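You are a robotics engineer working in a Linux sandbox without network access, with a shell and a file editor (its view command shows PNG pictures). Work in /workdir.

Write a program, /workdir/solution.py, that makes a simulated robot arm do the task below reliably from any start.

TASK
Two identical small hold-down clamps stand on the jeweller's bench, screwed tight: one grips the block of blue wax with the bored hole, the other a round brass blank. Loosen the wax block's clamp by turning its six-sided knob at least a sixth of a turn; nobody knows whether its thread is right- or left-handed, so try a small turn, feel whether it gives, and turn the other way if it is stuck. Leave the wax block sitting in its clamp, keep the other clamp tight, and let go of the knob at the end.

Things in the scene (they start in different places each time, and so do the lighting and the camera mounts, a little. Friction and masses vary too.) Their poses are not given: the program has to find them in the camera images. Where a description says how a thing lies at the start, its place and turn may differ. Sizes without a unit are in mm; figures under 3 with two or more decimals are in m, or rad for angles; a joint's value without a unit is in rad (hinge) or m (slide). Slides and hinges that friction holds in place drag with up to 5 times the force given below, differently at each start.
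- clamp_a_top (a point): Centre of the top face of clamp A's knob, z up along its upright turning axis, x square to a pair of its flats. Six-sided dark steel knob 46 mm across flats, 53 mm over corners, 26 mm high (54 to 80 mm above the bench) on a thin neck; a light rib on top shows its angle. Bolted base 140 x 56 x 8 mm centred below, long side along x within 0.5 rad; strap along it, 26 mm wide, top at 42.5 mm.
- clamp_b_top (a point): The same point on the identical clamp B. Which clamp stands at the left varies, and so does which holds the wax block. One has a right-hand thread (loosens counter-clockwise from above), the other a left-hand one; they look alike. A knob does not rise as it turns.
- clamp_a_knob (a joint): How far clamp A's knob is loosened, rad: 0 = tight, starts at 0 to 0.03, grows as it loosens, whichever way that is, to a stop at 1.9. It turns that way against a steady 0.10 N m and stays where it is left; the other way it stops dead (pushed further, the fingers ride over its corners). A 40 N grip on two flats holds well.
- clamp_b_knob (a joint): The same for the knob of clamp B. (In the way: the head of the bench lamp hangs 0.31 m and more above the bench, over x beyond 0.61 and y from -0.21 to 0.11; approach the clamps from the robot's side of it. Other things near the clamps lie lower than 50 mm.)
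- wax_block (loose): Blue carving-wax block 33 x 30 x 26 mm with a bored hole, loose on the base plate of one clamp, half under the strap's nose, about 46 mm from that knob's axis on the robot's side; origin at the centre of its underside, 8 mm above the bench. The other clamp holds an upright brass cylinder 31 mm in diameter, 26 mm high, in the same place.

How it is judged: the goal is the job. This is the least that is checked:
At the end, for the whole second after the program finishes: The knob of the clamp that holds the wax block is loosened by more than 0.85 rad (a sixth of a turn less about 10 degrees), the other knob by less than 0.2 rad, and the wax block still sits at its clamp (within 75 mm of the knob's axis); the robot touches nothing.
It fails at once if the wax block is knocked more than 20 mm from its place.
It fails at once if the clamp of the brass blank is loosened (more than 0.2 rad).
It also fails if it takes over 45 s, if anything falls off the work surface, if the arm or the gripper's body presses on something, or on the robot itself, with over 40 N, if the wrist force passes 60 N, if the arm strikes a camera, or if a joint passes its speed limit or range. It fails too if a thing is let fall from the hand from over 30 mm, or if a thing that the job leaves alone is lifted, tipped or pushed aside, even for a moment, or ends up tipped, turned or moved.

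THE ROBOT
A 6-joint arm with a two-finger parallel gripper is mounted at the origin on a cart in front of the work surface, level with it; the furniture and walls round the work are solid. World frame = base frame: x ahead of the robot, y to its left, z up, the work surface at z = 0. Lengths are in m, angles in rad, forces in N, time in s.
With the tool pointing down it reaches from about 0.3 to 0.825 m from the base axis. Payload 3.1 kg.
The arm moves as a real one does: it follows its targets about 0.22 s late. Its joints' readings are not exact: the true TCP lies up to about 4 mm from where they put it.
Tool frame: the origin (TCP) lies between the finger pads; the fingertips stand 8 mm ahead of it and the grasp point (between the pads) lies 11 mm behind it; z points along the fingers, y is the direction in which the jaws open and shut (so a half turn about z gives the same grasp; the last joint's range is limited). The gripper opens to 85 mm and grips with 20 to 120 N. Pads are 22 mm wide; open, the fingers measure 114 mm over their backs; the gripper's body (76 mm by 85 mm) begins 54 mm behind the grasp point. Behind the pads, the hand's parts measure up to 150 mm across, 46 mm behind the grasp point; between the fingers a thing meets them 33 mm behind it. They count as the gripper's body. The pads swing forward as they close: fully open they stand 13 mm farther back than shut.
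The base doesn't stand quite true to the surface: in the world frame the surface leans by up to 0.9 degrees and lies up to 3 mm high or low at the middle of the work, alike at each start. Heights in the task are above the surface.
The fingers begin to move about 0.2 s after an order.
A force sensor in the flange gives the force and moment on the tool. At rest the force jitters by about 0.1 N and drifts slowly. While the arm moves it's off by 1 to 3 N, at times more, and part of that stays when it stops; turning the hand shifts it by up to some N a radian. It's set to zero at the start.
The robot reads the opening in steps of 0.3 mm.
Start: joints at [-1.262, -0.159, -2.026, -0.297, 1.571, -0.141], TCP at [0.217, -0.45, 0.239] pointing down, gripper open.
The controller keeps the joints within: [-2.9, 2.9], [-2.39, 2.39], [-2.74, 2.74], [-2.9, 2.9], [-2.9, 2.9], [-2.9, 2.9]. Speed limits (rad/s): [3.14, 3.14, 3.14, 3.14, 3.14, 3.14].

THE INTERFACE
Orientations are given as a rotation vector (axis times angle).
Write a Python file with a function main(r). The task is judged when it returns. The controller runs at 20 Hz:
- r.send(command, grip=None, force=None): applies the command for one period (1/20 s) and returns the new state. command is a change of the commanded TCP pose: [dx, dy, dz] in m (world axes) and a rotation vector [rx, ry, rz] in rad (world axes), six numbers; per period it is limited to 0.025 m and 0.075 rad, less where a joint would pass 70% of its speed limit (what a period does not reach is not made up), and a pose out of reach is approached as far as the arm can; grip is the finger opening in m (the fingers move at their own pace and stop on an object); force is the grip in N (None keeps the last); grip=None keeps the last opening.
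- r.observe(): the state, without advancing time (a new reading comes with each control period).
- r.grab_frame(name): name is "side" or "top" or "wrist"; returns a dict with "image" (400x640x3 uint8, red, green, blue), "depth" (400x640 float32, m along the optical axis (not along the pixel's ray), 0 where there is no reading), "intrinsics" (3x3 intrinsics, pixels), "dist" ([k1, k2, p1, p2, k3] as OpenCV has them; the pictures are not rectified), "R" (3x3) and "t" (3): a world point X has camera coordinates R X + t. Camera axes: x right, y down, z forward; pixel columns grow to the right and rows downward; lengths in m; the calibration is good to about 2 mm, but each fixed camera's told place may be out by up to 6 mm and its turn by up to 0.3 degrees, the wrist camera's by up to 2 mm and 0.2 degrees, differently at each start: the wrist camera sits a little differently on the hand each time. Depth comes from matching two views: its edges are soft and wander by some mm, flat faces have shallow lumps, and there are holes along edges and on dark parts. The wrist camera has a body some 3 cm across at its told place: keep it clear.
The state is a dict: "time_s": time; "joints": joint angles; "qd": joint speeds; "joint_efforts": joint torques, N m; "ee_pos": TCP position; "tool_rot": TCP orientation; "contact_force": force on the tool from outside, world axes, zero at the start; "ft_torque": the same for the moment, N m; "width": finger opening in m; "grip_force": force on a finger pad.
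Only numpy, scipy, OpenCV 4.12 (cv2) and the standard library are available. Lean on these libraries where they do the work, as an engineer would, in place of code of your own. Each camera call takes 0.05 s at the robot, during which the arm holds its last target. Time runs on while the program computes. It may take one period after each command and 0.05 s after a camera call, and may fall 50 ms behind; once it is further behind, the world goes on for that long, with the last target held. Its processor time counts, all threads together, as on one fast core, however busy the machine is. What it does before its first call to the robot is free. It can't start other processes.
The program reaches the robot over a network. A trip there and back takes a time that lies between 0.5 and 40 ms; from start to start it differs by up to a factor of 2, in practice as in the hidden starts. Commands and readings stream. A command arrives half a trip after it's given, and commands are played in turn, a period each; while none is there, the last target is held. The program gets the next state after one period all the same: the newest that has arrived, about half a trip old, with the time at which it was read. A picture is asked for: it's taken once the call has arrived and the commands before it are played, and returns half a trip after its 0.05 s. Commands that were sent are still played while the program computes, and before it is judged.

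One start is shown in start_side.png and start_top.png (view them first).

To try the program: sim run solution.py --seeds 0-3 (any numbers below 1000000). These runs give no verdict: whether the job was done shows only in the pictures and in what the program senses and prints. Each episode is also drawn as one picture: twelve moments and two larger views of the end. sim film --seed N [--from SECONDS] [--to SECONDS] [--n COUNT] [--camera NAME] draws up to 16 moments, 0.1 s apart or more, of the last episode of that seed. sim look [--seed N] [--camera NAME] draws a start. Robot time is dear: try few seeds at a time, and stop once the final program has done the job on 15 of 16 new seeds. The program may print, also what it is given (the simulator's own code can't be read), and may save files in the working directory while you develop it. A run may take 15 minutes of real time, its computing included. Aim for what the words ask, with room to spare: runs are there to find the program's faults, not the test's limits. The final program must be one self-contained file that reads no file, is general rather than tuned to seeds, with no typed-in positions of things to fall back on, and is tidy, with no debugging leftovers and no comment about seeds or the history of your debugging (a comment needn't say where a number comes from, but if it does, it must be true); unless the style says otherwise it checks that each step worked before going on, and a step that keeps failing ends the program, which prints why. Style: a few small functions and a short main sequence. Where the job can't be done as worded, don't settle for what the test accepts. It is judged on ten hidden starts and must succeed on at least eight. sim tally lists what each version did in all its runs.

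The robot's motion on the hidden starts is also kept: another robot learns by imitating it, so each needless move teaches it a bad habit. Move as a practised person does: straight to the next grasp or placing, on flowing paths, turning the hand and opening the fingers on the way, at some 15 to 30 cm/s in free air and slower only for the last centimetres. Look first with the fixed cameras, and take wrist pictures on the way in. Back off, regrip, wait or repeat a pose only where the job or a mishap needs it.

View /workdir/start_side.png

View /workdir/start_top.png

```bash
cd /workdir; ls -la; sim --help; sim run --help; sim look --help; python3 -c "import matplotlib; print('mpl')"
```

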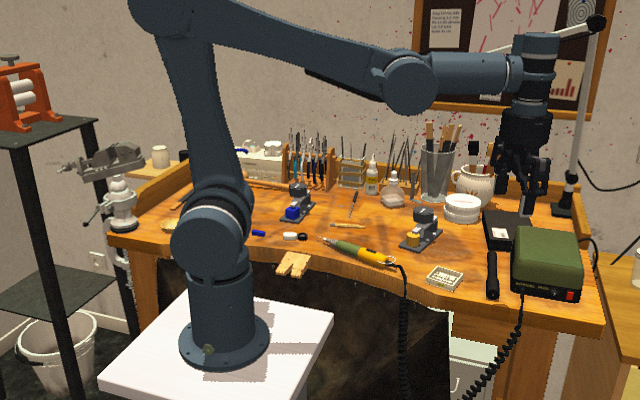

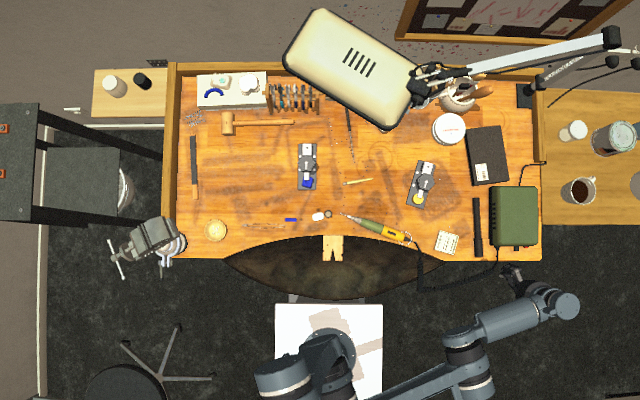

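```text
total 920
drwxr-xr-x  3 agent agent   4096 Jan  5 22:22 .
drwxr-xr-x 23 root  root    4096 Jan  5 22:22 ..
drwxr-xr-x  2 agent agent   4096 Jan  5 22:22 pics
-rw-r--r--  1 agent agent 464169 Jan  1  1970 start_side.png
-rw-r--r--  1 agent agent 459951 Jan  1  1970 start_top.png
usage: sim [-h] {run,look,film,tally} ...

positional arguments:
  {run,look,film,tally}

options:
  -h, --help            show this help message and exit
usage: sim run [-h] [--seeds SEEDS] [--film] program

positional arguments:
  program

options:
  -h, --help     show this help message and exit
  --seeds SEEDS
  --film
usage: sim look [-h] [--seed SEED] [--camera CAMERA]

options:
  -h, --help       show this help message and exit
  --seed SEED
  --camera CAMERA
Traceback (most recent call last):
  File "<string>", line 1, in <module>
    import matplotlib; print('mpl')
    ^^^^^^^^^^^^^^^^^
ModuleNotFoundError: No module named 'matplotlib'
```

```bash
cd /workdir; mkdir -p data; cat > probe.py <<'E'
import numpy as np, pickle, glob
def main(r):
    n=len(glob.glob('data/s*.pkl'))
    d={k:r.grab_frame(k) for k in('top','side','wrist')}
    d['s']=r.observe()
    import random
    name='data/s%06d.pkl'%(int(d['top']['image'].sum())%1000000)
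    pickle.dump(d,open(name,'wb'))
    print(name,d['s'])
    for k in('top','side','wrist'):
        f=d[k];print(k,f['intrinsics'].ravel(),f['dist'],-f['R'].T@f['t'],f['R'].round(3))
E
sim run probe.py --seeds 0-5; ls data pics
```

```text
seed 0: ran (1.46 s)
  peaks (forces smoothed over 0.04 s; joint_speed as a share of its limit): {'wrist_N': 0.01, 'joint_speed': 0.0}
  printed:
    data/s491545.pkl {'time_s': 0.1583, 'joints': array([-1.25740352, -0.15858026, -2.02631367, -0.28906595,  1.57367905,
           -0.14100001]), 'qd': array([ 8.54736648e-05, -1.28242383e-04,  1.61020657e-03, -1.21331003e-05,
            2.37349871e-04,  1.54949128e-03]), 'joint_efforts': array([-2.38643988e-01, -2.37396631e+01,  2.76327397e+01, -4.61217525e+00,
           -1.79608791e-02, -6.77319174e-04]), 'ee_pos': array([ 0.21954446, -0.44735424,  0.23763636]), 'tool_rot': array([-2.65854344,  1.66014119,  0.00653334]), 'contact_force': array([-0.20336211,  0.04200349, -0.21131516]), 'ft_torque': array([-0.00207467,  0.00254386, -0.00045373]), 'grip_force': 0.0, 'width': 0.085386}
    top [464.2496363    0.         320.86277785   0.         464.2496363
     194.25808563   0.           0.           1.        ] [-0.12667719  0.          0.          0.          0.        ] [0.36887192 0.01569607 1.38900321] [[ 0.003 -1.    -0.005]
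     [-0.996 -0.002 -0.091]
     [ 0.091  0.006 -0.996]]
    side [529.03964762   0.         305.27595768   0.         529.03964762
     201.21973353   0.           0.           1.        ] [0.00897284 0.         0.         0.         0.        ] [-0.67736332 -0.41519137  0.58985663] [[ 0.326 -0.945 -0.023]
     [-0.374 -0.106 -0.921]
     [ 0.868  0.309 -0.388]]
    wrist [438.45943204   0.         316.06199983   0.         438.45943204
     202.17554676   0.           0.           1.        ] [-0.01284788  0.          0.          0.          0.        ] [ 0.27018695 -0.51149391  0.37170012] [[-0.899 -0.439 -0.005]
     [-0.418  0.852  0.316]
     [-0.134  0.286 -0.949]]
seed 1: ran (1.46 s)
  peaks (forces smoothed over 0.04 s; joint_speed as a share of its limit): {'wrist_N': 0.01, 'joint_speed': 0.0}
  printed:
    data/s399206.pkl {'time_s': 0.1583, 'joints': array([-1.2574068 , -0.15858048, -2.02630854, -0.28906241,  1.57368707,
           -0.14099919]), 'qd': array([ 0.00106198,  0.0007419 ,  0.00268453, -0.00119514, -0.00052348,
           -0.00084035]), 'joint_efforts': array([-2.38062212e-01, -2.37328946e+01,  2.76321293e+01, -4.61148978e+00,
           -1.45634461e-02,  2.39125375e-03]), 'ee_pos': array([ 0.21954498, -0.44735525,  0.23763855]), 'tool_rot': array([-2.65853581,  1.66014404,  0.00652305]), 'contact_force': array([-0.0727629 ,  0.22932673, -0.0425618 ]), 'ft_torque': array([-0.00267732, -0.00110615, -0.00255461]), 'grip_force': 0.0, 'width': 0.085386}
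    top [464.2496363    0.         320.86277785   0.         464.2496363
     194.25808563   0.           0.           1.        ] [-0.12667719  0.          0.          0.          0.        ] [0.36870762 0.00503759 1.38444112] [[-0.019 -1.    -0.002]
     [-0.998  0.019 -0.066]
     [ 0.066  0.001 -0.998]]
    side [529.03964762   0.         305.27595768   0.         529.03964762
     201.21973353   0.           0.           1.        ] [0.00897284 0.         0.         0.         0.        ] [-0.66008785 -0.41036543  0.61332322] [[ 0.325 -0.946 -0.011]
     [-0.398 -0.126 -0.909]
     [ 0.858  0.299 -0.417]]
    wrist [438.45943204   0.         316.06199983   0.         438.45943204
     202.17554676   0.           0.           1.        ] [-0.01284788  0.          0.          0.          0.        ] [ 0.27018691 -0.51149364  0.37169644] [[-0.899 -0.439 -0.005]
     [-0.418  0.852  0.316]
     [-0.134  0.286 -0.949]]
seed 2: ran (1.46 s)
  peaks (forces smoothed over 0.04 s; joint_speed as a share of its limit): {'wrist_N': 0.01, 'joint_speed': 0.0}
  printed:
    data/s953437.pkl {'time_s': 0.1583, 'joints': array([-1.25741052, -0.15858376, -2.02630589, -0.28905003,  1.57367845,
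           -0.14100116]), 'qd': array([-1.46287106e-03, -3.47841471e-05,  1.64477628e-03, -3.12090117e-04,
            2.36818495e-03,  4.01245761e-04]), 'joint_efforts': array([-2.41609719e-01, -2.37310902e+01,  2.76371130e+01, -4.61124219e+00,
           -1.12251262e-02, -1.39940884e-03]), 'ee_pos': array([ 0.21954087, -0.44735482,  0.23763906]), 'tool_rot': array([-2.65853641,  1.66014761,  0.00653946]), 'contact_force': array([-0.31124823,  0.05079688, -0.02923508]), 'ft_torque': array([ 0.00559097, -0.003277  ,  0.00420431]), 'grip_force': 0.0, 'width': 0.085386}
    top [464.2496363    0.         320.86277785   0.         464.2496363
     194.25808563   0.           0.           1.        ] [-0.12667719  0.          0.          0.          0.        ] [ 0.3546015  -0.00269109  1.41307295] [[-0.029 -0.999 -0.013]
     [-0.996  0.03  -0.088]
     [ 0.088  0.01  -0.996]]
    side [529.03964762   0.         305.27595768   0.         529.03964762
     201.21973353   0.           0.           1.        ] [0.00897284 0.         0.         0.         0.        ] [-0.65494439 -0.41538332  0.60844176] [[ 0.348 -0.937 -0.023]
     [-0.369 -0.114 -0.922]
     [ 0.862  0.329 -0.386]]
    wrist [438.45943204   0.         316.06199983   0.         438.45943204
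     202.17554676   0.           0.           1.        ] [-0.01284788  0.          0.          0.          0.        ] [ 0.27018763 -0.5114978   0.3716925 ] [[-0.899 -0.439 -0.005]
     [-0.418  0.852  0.316]
     [-0.134  0.286 -0.949]]
seed 3: ran (1.46 s)
  peaks (forces smoothed over 0.04 s; joint_speed as a share of its limit): {'wrist_N': 0.01, 'joint_speed': 0.0}
  printed:
    data/s420095.pkl {'time_s': 0.1583, 'joints': array([-1.25740911, -0.15858214, -2.02630437, -0.28905378,  1.57368046,
           -0.14100328]), 'qd': array([ 1.27684929e-03, -6.13188193e-04,  5.91929717e-04,  3.85596947e-04,
           -1.07759614e-03, -8.62947205e-05]), 'joint_efforts': array([-2.41939761e-01, -2.37345678e+01,  2.76337244e+01, -4.60877313e+00,
           -2.19866532e-02,  2.06657693e-03]), 'ee_pos': array([ 0.21954235, -0.44735567,  0.23763987]), 'tool_rot': array([-2.65854004,  1.66014337,  0.00653305]), 'contact_force': array([-0.31699596,  0.25435902,  0.0754203 ]), 'ft_torque': array([ 0.0024131 , -0.00053126,  0.00042777]), 'grip_force': 0.0, 'width': 0.085386}
    top [464.2496363    0.         320.86277785   0.         464.2496363
     194.25808563   0.           0.           1.        ] [-0.12667719  0.          0.          0.          0.        ] [ 0.36991735 -0.00308182  1.40818792] [[-0.012 -1.    -0.011]
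     [-0.997  0.013 -0.074]
     [ 0.074  0.01  -0.997]]
    side [529.03964762   0.         305.27595768   0.         529.03964762
     201.21973353   0.           0.           1.        ] [0.00897284 0.         0.         0.         0.        ] [-0.67794623 -0.41781546  0.60481816] [[ 0.361 -0.932  0.028]
     [-0.361 -0.168 -0.917]
     [ 0.86   0.321 -0.397]]
    wrist [438.45943204   0.         316.06199983   0.         438.45943204
     202.17554676   0.           0.           1.        ] [-0.01284788  0.          0.          0.          0.        ] [ 0.2701872  -0.51149532  0.37169767] [[-0.899 -0.439 -0.005]
     [-0.418  0.852  0.316]
     [-0.134  0.286 -0.949]]
seed 4: ran (1.46 s)
  peaks (forces smoothed over 0.04 s; joint_speed as a share of its limit): {'wrist_N': 0.01, 'joint_speed': 0.0}
  printed:
    data/s317004.pkl {'time_s': 0.1583, 'joints': array([-1.25740251, -0.15857803, -2.02630902, -0.28905631,  1.57367811,
           -0.14099019]), 'qd': array([ 0.00127379,  0.0004361 , -0.00159932, -0.00016703,  0.0004187 ,
            0.00047815]), 'joint_efforts': array([-2.33073017e-01, -2.37319964e+01,  2.76364002e+01, -4.60347178e+00,
           -1.43869431e-02, -2.71084116e-03]), 'ee_pos': array([ 0.21954451, -0.44735348,  0.23763582]), 'tool_rot': array([-2.65853279,  1.66015083,  0.00654299]), 'contact_force': array([-0.01912842, -0.35019142, -0.03624597]), 'ft_torque': array([-0.00312445, -0.010106  ,  0.00556416]), 'grip_force': 0.0, 'width': 0.085386}
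    top [464.2496363    0.         320.86277785   0.         464.2496363
     194.25808563   0.           0.           1.        ] [-0.12667719  0.          0.          0.          0.        ] [0.37094233 0.00326841 1.38105531] [[-0.033 -0.999 -0.002]
     [-0.995  0.033 -0.093]
     [ 0.093 -0.002 -0.996]]
    side [529.03964762   0.         305.27595768   0.         529.03964762
     201.21973353   0.           0.           1.        ] [0.00897284 0.         0.         0.         0.        ] [-0.67107723 -0.40909854  0.61374986] [[ 0.333 -0.943  0.017]
     [-0.366 -0.146 -0.919]
     [ 0.869  0.3   -0.394]]
    wrist [438.45943204   0.         316.06199983   0.         438.45943204
     202.17554676   0.           0.           1.        ] [-0.01284788  0.          0.          0.          0.        ] [ 0.27018663 -0.511492    0.37169629] [[-0.899 -0.439 -0.005]
     [-0.418  0.852  0.316]
     [-0.134  0.286 -0.949]]
seed 5: ran (1.46 s)
  peaks (forces smoothed over 0.04 s; joint_speed as a share of its limit): {'wrist_N': 0.01, 'joint_speed': 0.0}
  printed:
    data/s875587.pkl {'time_s': 0.1583, 'joints': array([-1.25739859, -0.15858656, -2.0263041 , -0.28905175,  1.57368475,
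           -0.14099807]), 'qd': array([ 0.00160632, -0.00256851,  0.0001844 , -0.0015341 , -0.00013796,
           -0.00067243]), 'joint_efforts': array([-2.40623485e-01, -2.37344930e+01,  2.76369670e+01, -4.61813027e+00,
           -1.55463861e-02, -6.66365844e-03]), 'ee_pos': array([ 0.21954786, -0.44735269,  0.23764178]), 'tool_rot': array([-2.65854314,  1.66013551,  0.00652561]), 'contact_force': array([-0.22594706,  0.04090872, -0.15130247]), 'ft_torque': array([-0.013757  ,  0.00766615, -0.00561993]), 'grip_force': 0.0, 'width': 0.085386}
    top [464.2496363    0.         320.86277785   0.         464.2496363
     194.25808563   0.           0.           1.        ] [-0.12667719  0.          0.          0.          0.        ] [0.34496909 0.0032411  1.41072512] [[-0.02  -1.    -0.005]
     [-0.995  0.02  -0.099]
     [ 0.099  0.003 -0.995]]
    side [529.03964762   0.         305.27595768   0.         529.03964762
     201.21973353   0.           0.           1.        ] [0.00897284 0.         0.         0.         0.        ] [-0.64894684 -0.42045945  0.59927671] [[ 0.36  -0.933 -0.023]
     [-0.378 -0.124 -0.917]
     [ 0.853  0.339 -0.397]]
    wrist [438.45943204   0.         316.06199983   0.         438.45943204
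     202.17554676   0.           0.           1.        ] [-0.01284788  0.          0.          0.          0.        ] [ 0.27018769 -0.51149817  0.37169482] [[-0.899 -0.439 -0.005]
     [-0.418  0.852  0.316]
     [-0.134  0.286 -0.949]]
6 run
data:
s317004.pkl
s399206.pkl
s420095.pkl
s491545.pkl
s875587.pkl
s953437.pkl

pics:
```

```bash
cd /workdir; cat > v.py <<'E'
import numpy as np,cv2,pickle,glob
def cloud(f):
    h,w=f['depth'].shape
    uv=np.stack(np.meshgrid(np.arange(w),np.arange(h)),-1).astype(np.float32).reshape(-1,1,2)
    n=cv2.undistortPoints(uv,f['intrinsics'],np.asarray(f['dist'])).reshape(h,w,2)
    P=np.dstack([n,np.ones((h,w))])*f['depth'][...,None]
    return (P-f['t'])@f['R']
if __name__=='__main__':
  rows=[]
  for p in sorted(glob.glob('data/s*.pkl')):
    d=pickle.load(open(p,'rb'));f=d['top'];P=cloud(f)
    z=cv2.applyColorMap((np.clip((P[...,2]+.01)/.11,0,1)*255).astype(np.uint8),cv2.COLORMAP_TURBO);z[f['depth']==0]=0
    s=np.s_[125:235,250:480]
    rows.append(cv2.resize(np.hstack([f['image'][s][...,::-1],z[s]]),None,fx=3,fy=3,interpolation=cv2.INTER_NEAREST))
  cv2.imwrite('pics/t.png',np.vstack(rows))
E
python3 v.py
```

View /workdir/pics/t.png

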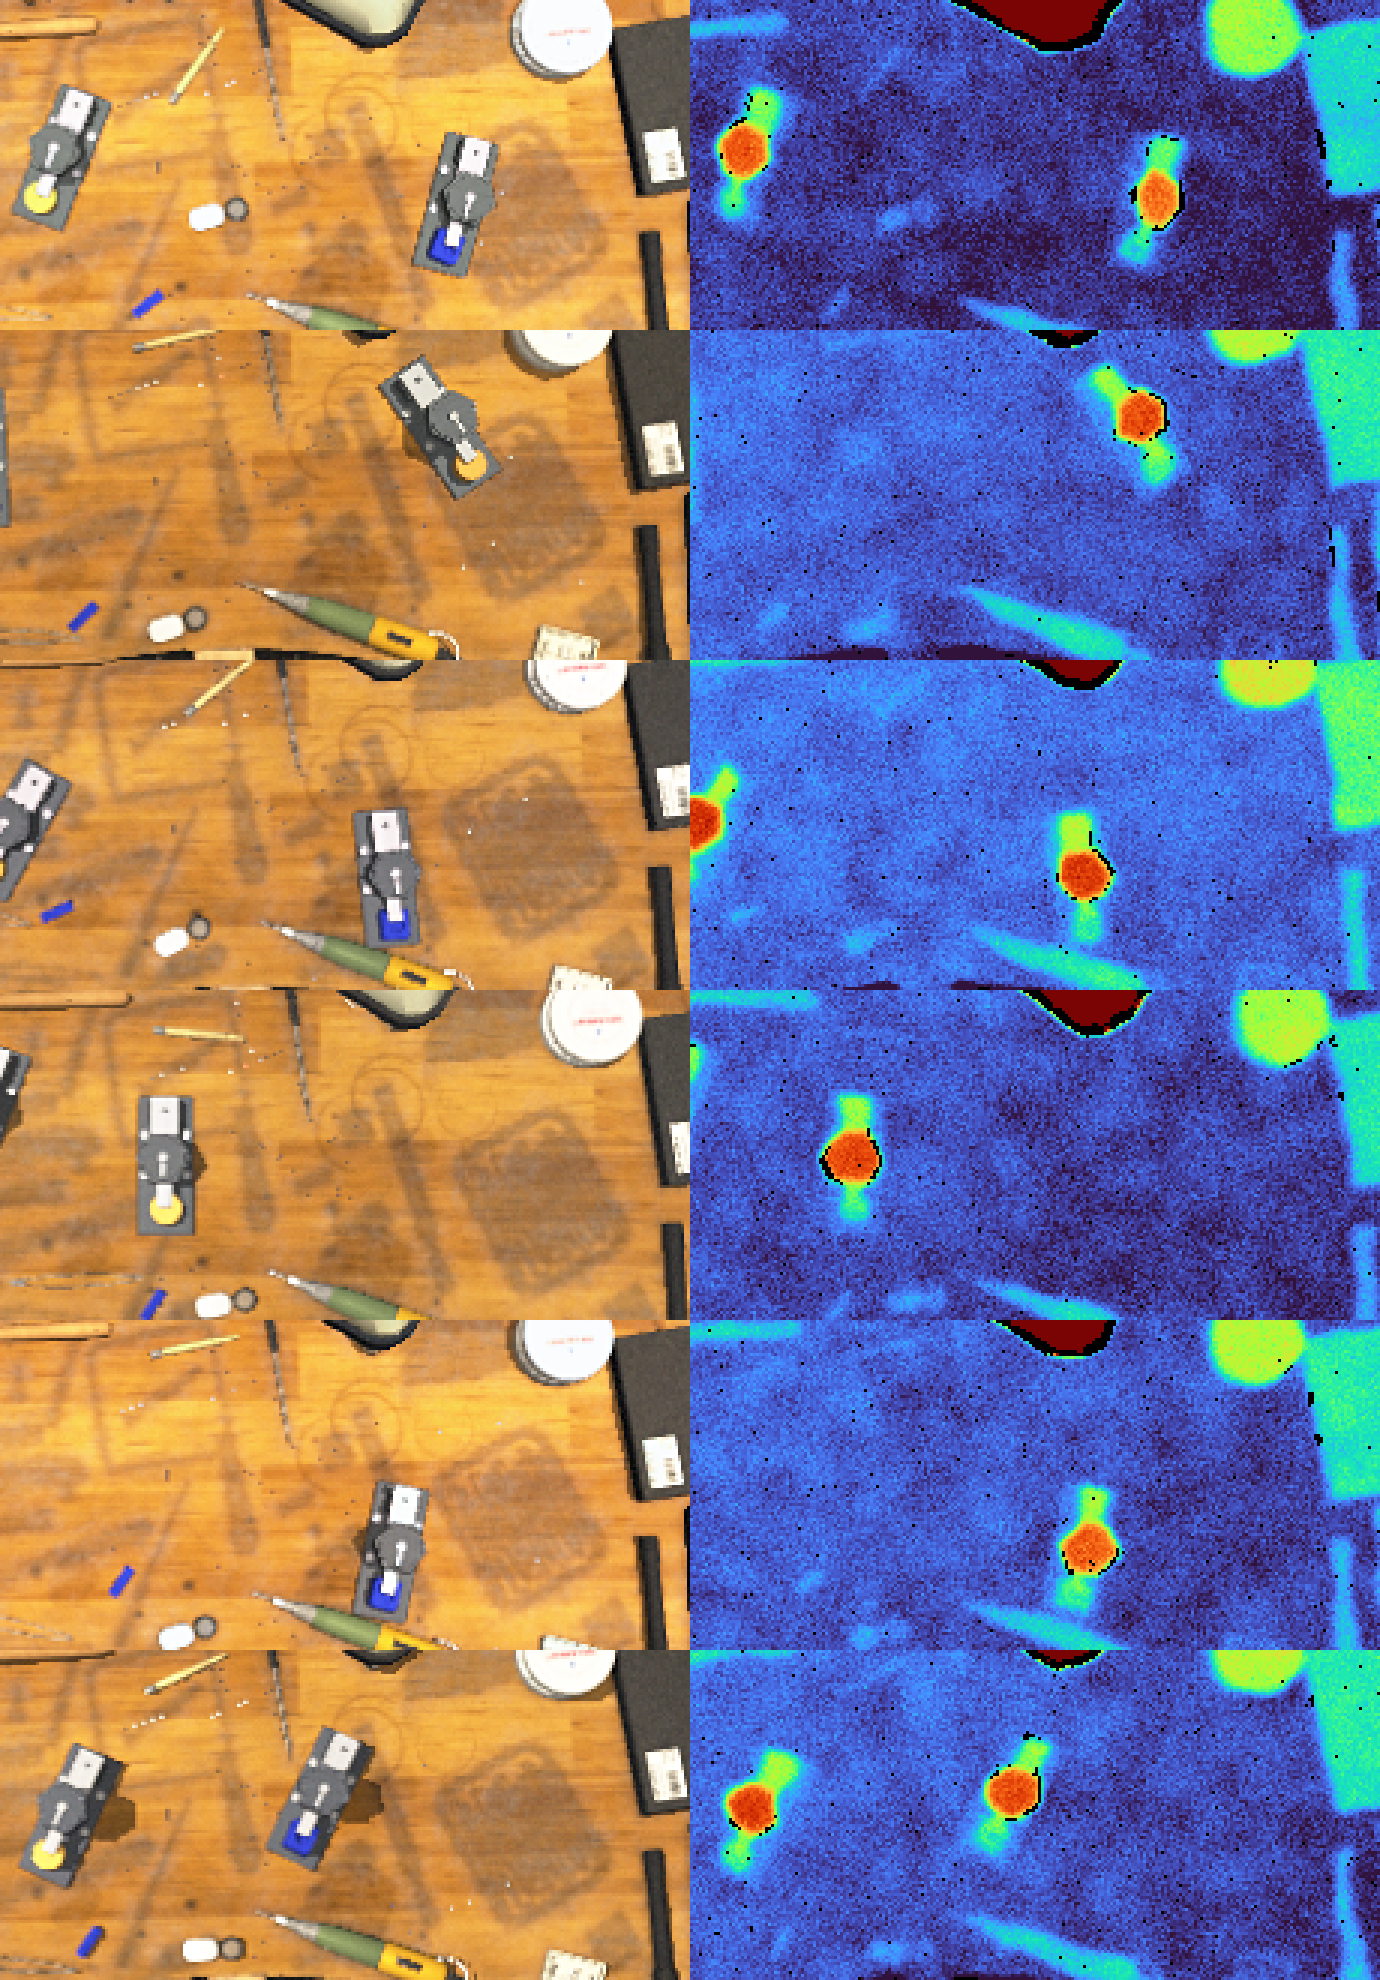

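```bash
cd /workdir; cat > coarse.py <<'E'
import cv2
import numpy as np
from scipy.spatial.transform import Rotation

KNOB_TOP = 0.080
def rays(frame, pixels):
    flat = cv2.undistortPoints(np.asarray(pixels, float).reshape(-1, 1, 2),
                               frame["intrinsics"], np.asarray(frame["dist"], float))
    return np.c_[flat.reshape(-1, 2), np.ones(len(flat))] @ frame["R"]
def eye(frame):
    return -frame["R"].T @ frame["t"]
def points(frame, mask):
    v, u = np.nonzero(mask & (frame["depth"] > 0))
    if not len(u): return np.empty((0,3))
    return eye(frame) + rays(frame, np.c_[u, v]) * frame["depth"][v, u, None]
def blue(frame):
    hsv = cv2.cvtColor(frame["image"], cv2.COLOR_RGB2HSV)
    return cv2.inRange(hsv, (105, 130, 50), (135, 255, 255))
def find(frame):
    n, labels, stats, centres = cv2.connectedComponentsWithStats(blue(frame))
    out=[]
    for i in range(1,n):
        if stats[i,4]<12: continue
        wax=points(frame,labels==i)
        if len(wax)<5: continue
        wax=np.median(wax,0)
        m=np.zeros(labels.shape,np.uint8); cv2.circle(m,tuple(int(c) for c in centres[i]),40,1,-1)
        P=points(frame,m>0); bench=np.percentile(P[:,2],35)
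        top=P[(abs(P[:,2]-bench-KNOB_TOP)<.015)&(np.linalg.norm(P[:,:2]-wax[:2],axis=1)<.09)]
        print('  ',stats[i,4],wax.round(3),round(bench,4),len(top),end=' ')
        if len(top)>60:
            c=np.median(top,0); print(c.round(3),top[:,:2].std(0).round(4),np.linalg.norm((c-wax)[:2]).round(3),end='')
            if abs(np.linalg.norm((c-wax)[:2])-.048)<.015 and top[:,:2].std(0).max()<.016 and .01<wax[2]-bench<.05: out.append((c,wax,bench))
        print()
    return out
E
python3 -c "
from coarse import *
import glob,pickle
for p in sorted(glob.glob('data/s*.pkl')): print(p,len(find(pickle.load(open(p,'rb'))['top'])))"
cat coarse.py > probe2.py; cat >> probe2.py <<'E'
import pickle
def main(r):
    f=r.grab_frame('top'); c,wax,bench=find(f)[0]
    s=r.observe(); p=s['ee_pos'].copy(); R=Rotation.from_rotvec(s['tool_rot'])
    ax=np.arctan2(*(c-wax)[1::-1]); want=np.arctan2(c[1],c[0])-.75
    yaw=want+((ax+np.pi/2-want+np.pi/6)%(np.pi/3)-np.pi/6)
    G=Rotation.from_euler('xz',[np.pi,yaw]); w=(G*R.inv()).as_rotvec(); d=np.r_[c[:2],.125]-p
    N=int(np.linalg.norm(d)/.2*20); L=[];u0=0
    for i in range(1,N+1):
        t=i/N;u=t*t*(3-2*t); s=r.send(np.r_[d,w]*(u-u0));u0=u
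        if N-i in(16,11,6,0): L.append((r.grab_frame('wrist'),r.observe()))
    for i in range(12): s=r.send(np.zeros(6))
    L.append((r.grab_frame('wrist'),s)); print(s['joints'],yaw,s['ee_pos']-p-d)
    pickle.dump((c,ax,L,f),open('data/w%06d.pkl'%(int(f['image'].sum())%1000000),'wb'))
E
```

```text
   66 [0.761 0.342 0.088] 0.0348 47 
   81 [ 0.45  -0.222  0.02 ] -0.0059 170 [ 0.494 -0.24   0.072] [0.0122 0.0093] 0.048
   32 [0.407 0.069 0.003] -0.0071 0 
data/s317004.pkl 1
   60 [0.76  0.347 0.094] 0.0388 53 
   79 [0.495 0.232 0.034] 0.0037 195 [0.542 0.235 0.084] [0.0116 0.0111] 0.047
   31 [0.386 0.137 0.011] -0.0008 0 
data/s399206.pkl 1
   58 [0.761 0.338 0.096] 0.0389 54 
   32 [0.434 0.17  0.013] 0.0029 87 [0.506 0.204 0.084] [0.0072 0.0096] 0.08
   74 [ 0.411 -0.167  0.027] 0.0019 186 [ 0.461 -0.162  0.082] [0.011  0.0115] 0.05
data/s420095.pkl 1
   64 [0.769 0.345 0.09 ] 0.0359 49 
   81 [0.533 0.271 0.025] 0.0003 171 [0.581 0.253 0.077] [0.0116 0.01  ] 0.051
   31 [0.388 0.085 0.007] -0.0063 0 
data/s491545.pkl 1
   61 [0.765 0.34  0.089] 0.0375 41 
   31 [0.432 0.102 0.01 ] -0.0005 0 
   69 [ 0.41  -0.158  0.029] -0.0022 199 [ 0.455 -0.17   0.075] [0.0113 0.0123] 0.046
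data/s875587.pkl 1
   57 [0.771 0.344 0.094] 0.0405 39 
   73 [ 0.493 -0.074  0.027] -0.0002 190 [ 0.534 -0.097  0.079] [0.011  0.0119] 0.047
   33 [0.398 0.14  0.007] -0.0021 0 
data/s953437.pkl 1
```

```bash
cd /workdir; sim run probe2.py --seeds 0,3,4 | grep -v '^       '; cat > v2.py <<'E'
from v import *
rows=[]
for p in sorted(glob.glob('data/w*.pkl')):
    c,ax,L,_=pickle.load(open(p,'rb'));a=[];b=[]
    for f,s in [L[i] for i in(0,2,4)]:
        P=cloud(f);z=cv2.applyColorMap((np.clip((P[...,2]+.01)/.11,0,1)*255).astype(np.uint8),cv2.COLORMAP_TURBO);z[f['depth']==0]=0
        a.append(f['image'][...,::-1]);b.append(z);print(p,(s['ee_pos']-c).round(3),f.keys())
    rows+=[np.hstack(a),np.hstack(b)]
cv2.imwrite('pics/t.png',np.vstack(rows))
E
python3 v2.py
```

View /workdir/pics/t.png

```text
seed 0: ran (6.17 s)
  peaks (forces smoothed over 0.04 s; joint_speed as a share of its limit): {'wrist_N': 0.94, 'joint_speed': 0.24}
  printed:
    [ 0.29790528  0.36975438 -1.79568269 -0.60166169  1.56576323  0.12906128] 0.17351322650300277 [-0.00210909 -0.00301511  0.00175828]
seed 3: ran (4.17 s)
  peaks (forces smoothed over 0.04 s; joint_speed as a share of its limit): {'wrist_N': 2.69, 'joint_speed': 0.28}
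  printed:
    [-0.4866902  -0.01398056 -2.2544123  -0.6703606   1.56248104  0.98563199] -1.4676307157009418 [-0.00224879 -0.00295884  0.00170887]
seed 4: ran (4.01 s)
  peaks (forces smoothed over 0.04 s; joint_speed as a share of its limit): {'wrist_N': 2.39, 'joint_speed': 0.18}
  printed:
    [-0.58468539  0.15919499 -2.06972589 -0.66403738  1.56473373  0.32372444] -0.9035773461003443 [-0.00222606 -0.0030462   0.00177543]
seed 0 drawn, picture: /workdir/pics/film_9_0.png
seed 3 drawn, picture: /workdir/pics/film_9_3.png
seed 4 drawn, picture: /workdir/pics/film_9_4.png
3 run
data/w317004.pkl [-0.154 -0.121  0.121] dict_keys(['image', 'depth', 'intrinsics', 'dist', 'R', 't'])
data/w317004.pkl [-0.048 -0.034  0.073] dict_keys(['image', 'depth', 'intrinsics', 'dist', 'R', 't'])
data/w317004.pkl [-0.002 -0.003  0.055] dict_keys(['image', 'depth', 'intrinsics', 'dist', 'R', 't'])
data/w420095.pkl [-0.12  -0.146  0.104] dict_keys(['image', 'depth', 'intrinsics', 'dist', 'R', 't'])
data/w420095.pkl [-0.036 -0.043  0.063] dict_keys(['image', 'depth', 'intrinsics', 'dist', 'R', 't'])
data/w420095.pkl [-0.002 -0.003  0.045] dict_keys(['image', 'depth', 'intrinsics', 'dist', 'R', 't'])
data/w491545.pkl [-0.059 -0.108  0.066] dict_keys(['image', 'depth', 'intrinsics', 'dist', 'R', 't'])
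data/w491545.pkl [-0.016 -0.029  0.055] dict_keys(['image', 'depth', 'intrinsics', 'dist', 'R', 't'])
data/w491545.pkl [-0.002 -0.003  0.049] dict_keys(['image', 'depth', 'intrinsics', 'dist', 'R', 't'])
```

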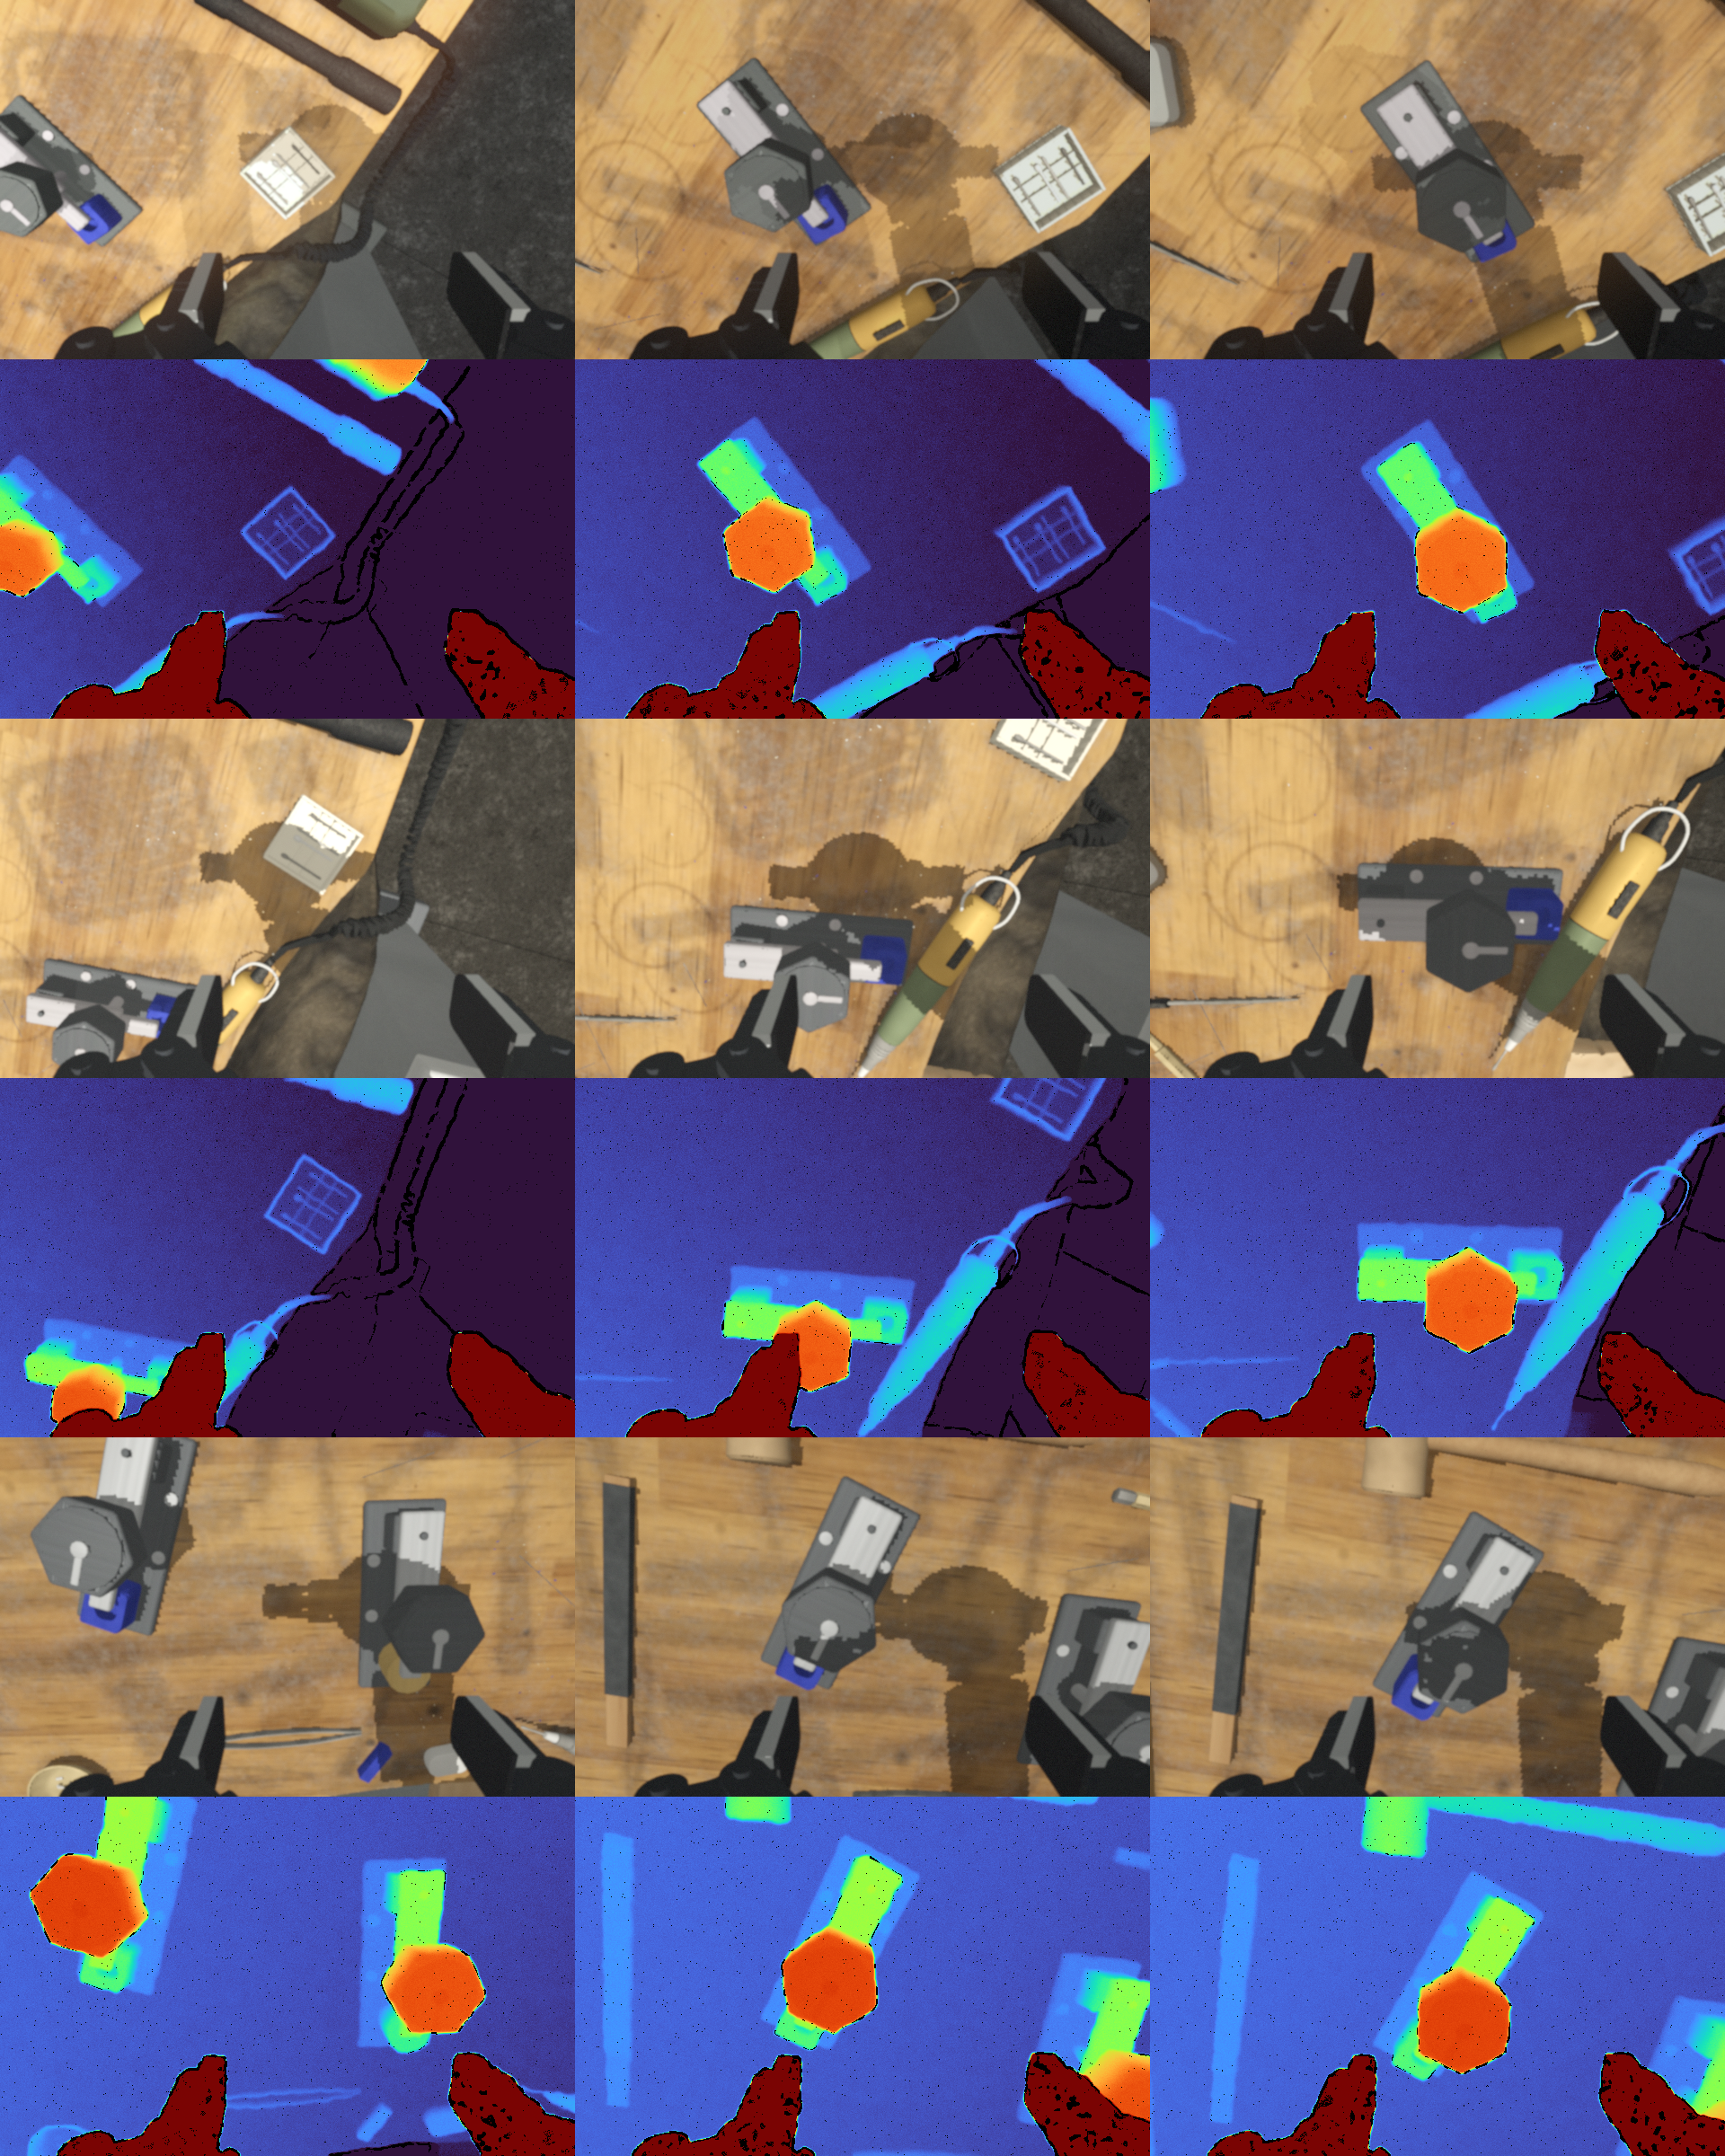

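```bash
cd /workdir; cat > fine.py <<'E'
from coarse import *
from scipy.optimize import least_squares
import glob,pickle,time
SIXTH=np.pi/3
def wrap(a,p): return (a+p/2)%p-p/2
def proj(f,X): return cv2.projectPoints(np.asarray(X,float).reshape(-1,3),cv2.Rodrigues(f['R'])[0],f['t'],f['intrinsics'],np.asarray(f['dist'],float))[0].reshape(-1,2)
def fit(f,g,band=.004):
    m=np.zeros(f['depth'].shape,np.uint8);rad=.042*f['intrinsics'][0,0]/(f['R']@g+f['t'])[2]
    cv2.circle(m,tuple(int(x) for x in proj(f,g)[0]),int(rad),1,-1)
    P=points(f,m>0);P=P[abs(P[:,2]-g[2])<.02]
    z=np.median(P[:,2]);T=P[abs(P[:,2]-z)<band][:,:2]
    c=T.mean(0);d=T-c;rr=np.hypot(*d.T);b=((np.arctan2(d[:,1],d[:,0])+np.pi)/(2*np.pi)*120).astype(int)
    o=np.argsort(-rr);rim=T[o[np.unique(b[o],return_index=True)[1]]]
    q=(rim-c)@[1,1j]; a=np.angle(-np.sum((abs(q)-abs(q).mean())*np.exp(6j*np.angle(q))))/6
    def res(x):
        q=(rim-x[:2])@[1,1j];return abs(q)*np.cos(wrap(np.angle(q)-x[2],SIXTH))-x[3]
    s=least_squares(res,[*c,a,.023],loss='soft_l1',f_scale=.0005,x_scale=[1,1,40,1])
    return s.x,z,np.std(s.fun)
tiles=[]
for p in sorted(glob.glob('data/w*.pkl')):
    c,ax,L,_=pickle.load(open(p,'rb'));print(p,c.round(4),round(ax,3));row=[]
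    for f,s in L[1:]:
        t=time.time();x,z,e=fit(f,c);print(x.round(4),round(z,4),round(e*1e3,2),round(time.time()-t,3),(s['ee_pos']-c).round(3))
        im=cv2.resize(f['image'][...,::-1],None,fx=3,fy=3);an=x[2]+np.pi/6+np.arange(6)*SIXTH
        cv2.polylines(im,[(proj(f,np.c_[x[0]+.02656*np.cos(an),x[1]+.02656*np.sin(an),np.full(6,z)])*3+1).astype(np.int32)],True,(0,255,0))
        u,v=(proj(f,[*x[:2],z+.002])[0]*3+1).astype(int);cv2.circle(im,(int(u),int(v)),2,(0,0,255),-1)
        row.append(cv2.getRectSubPix(im,(450,450),(float(u),float(v))))
    tiles.append(np.hstack(row))
cv2.imwrite('pics/t.png',np.vstack(tiles))
E
python3 fine.py
```

View /workdir/pics/t.png

```text
data/w317004.pkl [ 0.4943 -0.24    0.0722] -0.38
[ 0.4994 -0.2446 -0.3439  0.0224] 0.0754 0.7 0.016 [-0.094 -0.073  0.095]
[ 0.4986 -0.2447 -0.316   0.0224] 0.0752 0.46 0.006 [-0.048 -0.034  0.073]
[ 0.4981 -0.2444 -0.3564  0.0222] 0.0752 0.48 0.007 [-0.011 -0.008  0.058]
[ 0.4981 -0.2442 -0.3404  0.0224] 0.0752 0.43 0.007 [-0.002 -0.003  0.055]
data/w420095.pkl [ 0.4607 -0.1622  0.082 ] 0.103
[ 0.4707 -0.1647 -1.025   0.012 ] 0.0778 4.83 0.008 [-0.075 -0.093  0.084]
[ 0.4571 -0.1597  0.0459  0.0212] 0.0775 5.81 0.005 [-0.036 -0.043  0.063]
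[ 0.4571 -0.1588  0.0748  0.0224] 0.0774 0.5 0.006 [-0.009 -0.008  0.048]
[ 0.457  -0.1587  0.0598  0.0224] 0.0774 0.43 0.006 [-0.002 -0.003  0.045]
data/w491545.pkl [0.5808 0.253  0.0773] -0.35
[ 0.5728  0.2519 -0.3521  0.0224] 0.0822 0.44 0.006 [-0.036 -0.063  0.059]
[ 0.5728  0.2523 -0.3434  0.0223] 0.0822 0.45 0.007 [-0.016 -0.029  0.055]
[ 0.5726  0.2524 -0.3234  0.0224] 0.0822 0.48 0.006 [-0.005 -0.008  0.05 ]
[ 0.5726  0.2522 -0.3226  0.0225] 0.0822 0.62 0.006 [-0.002 -0.003  0.049]
```

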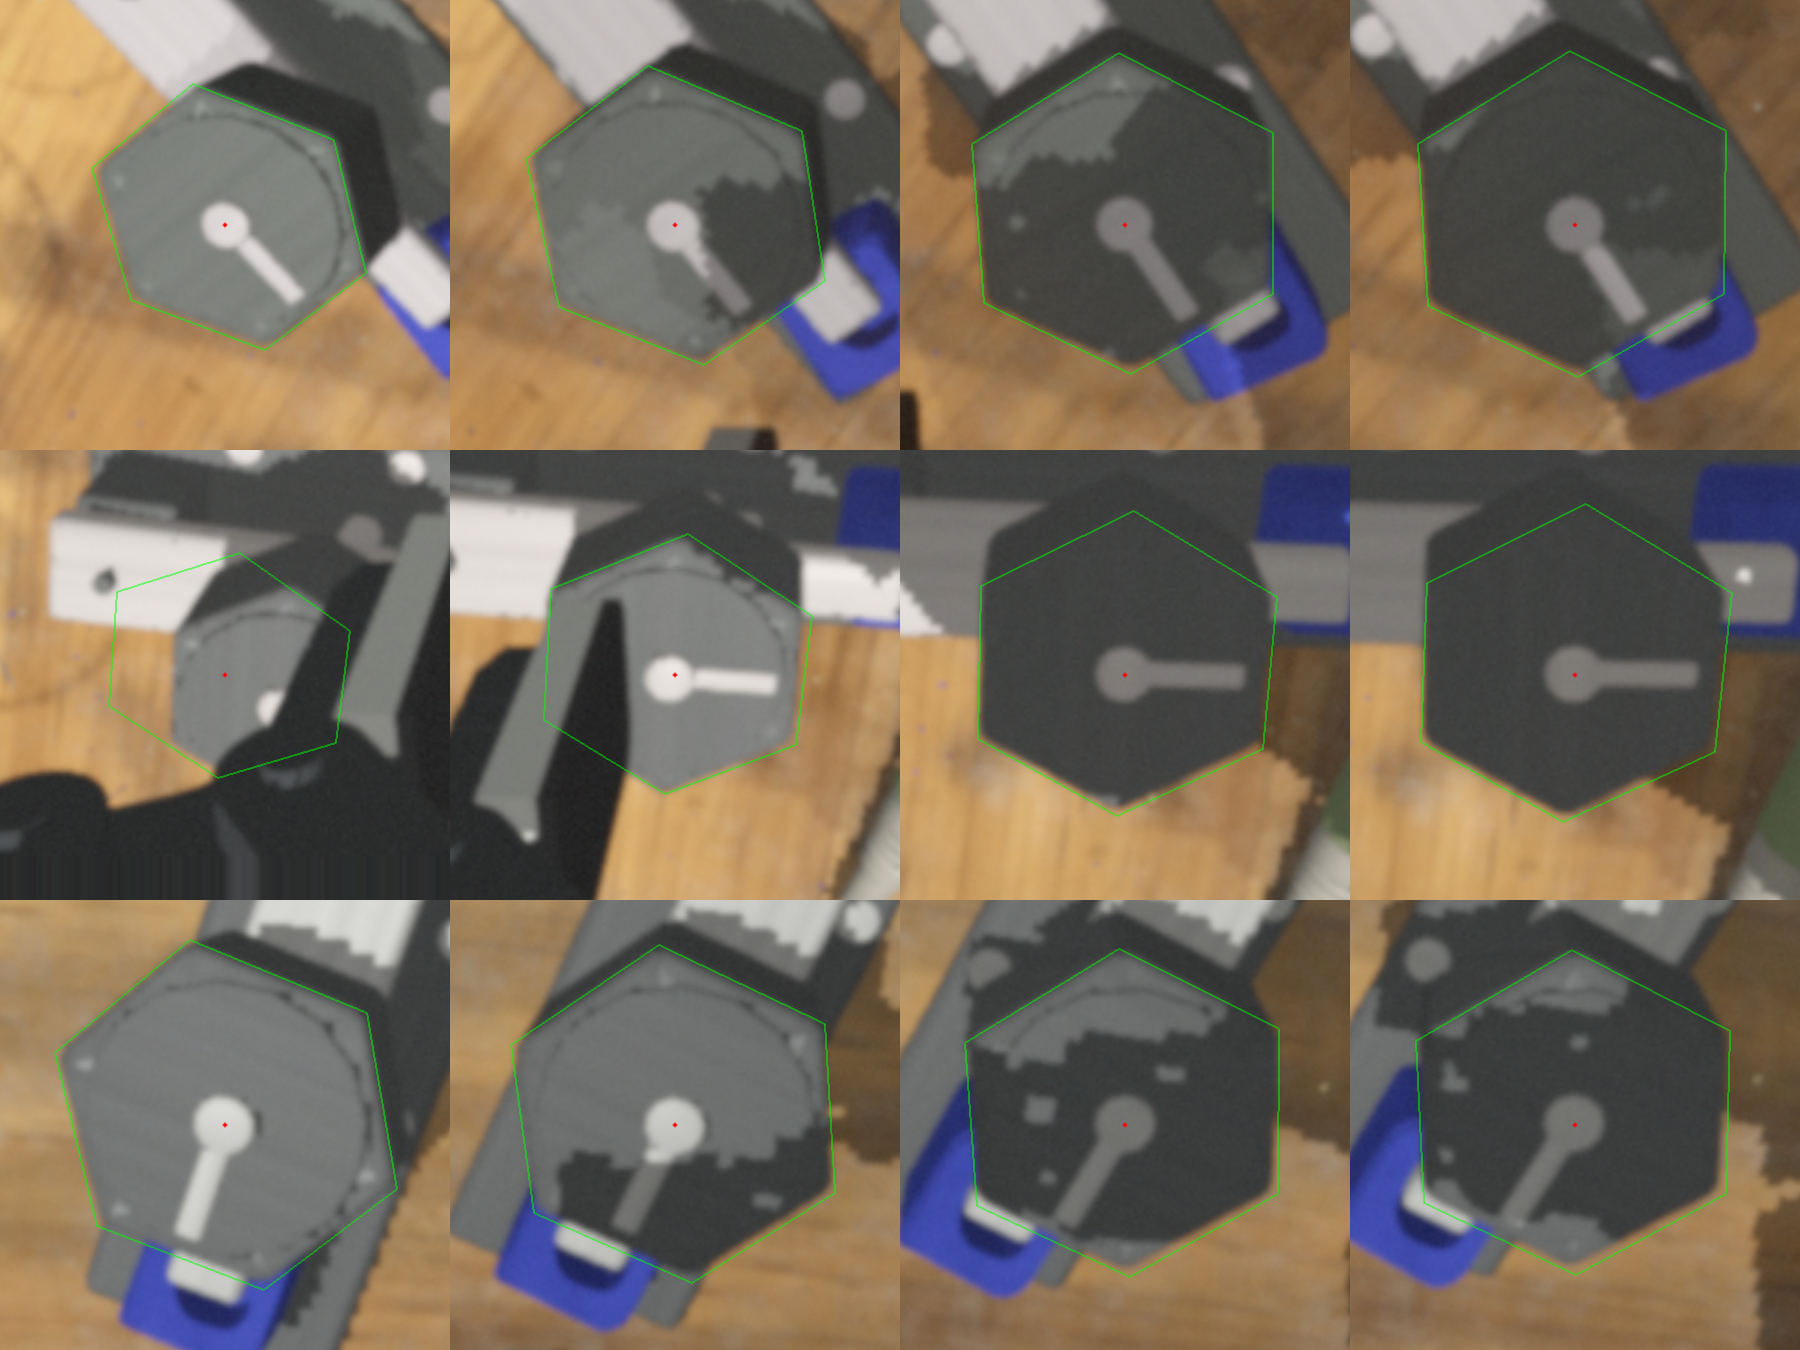

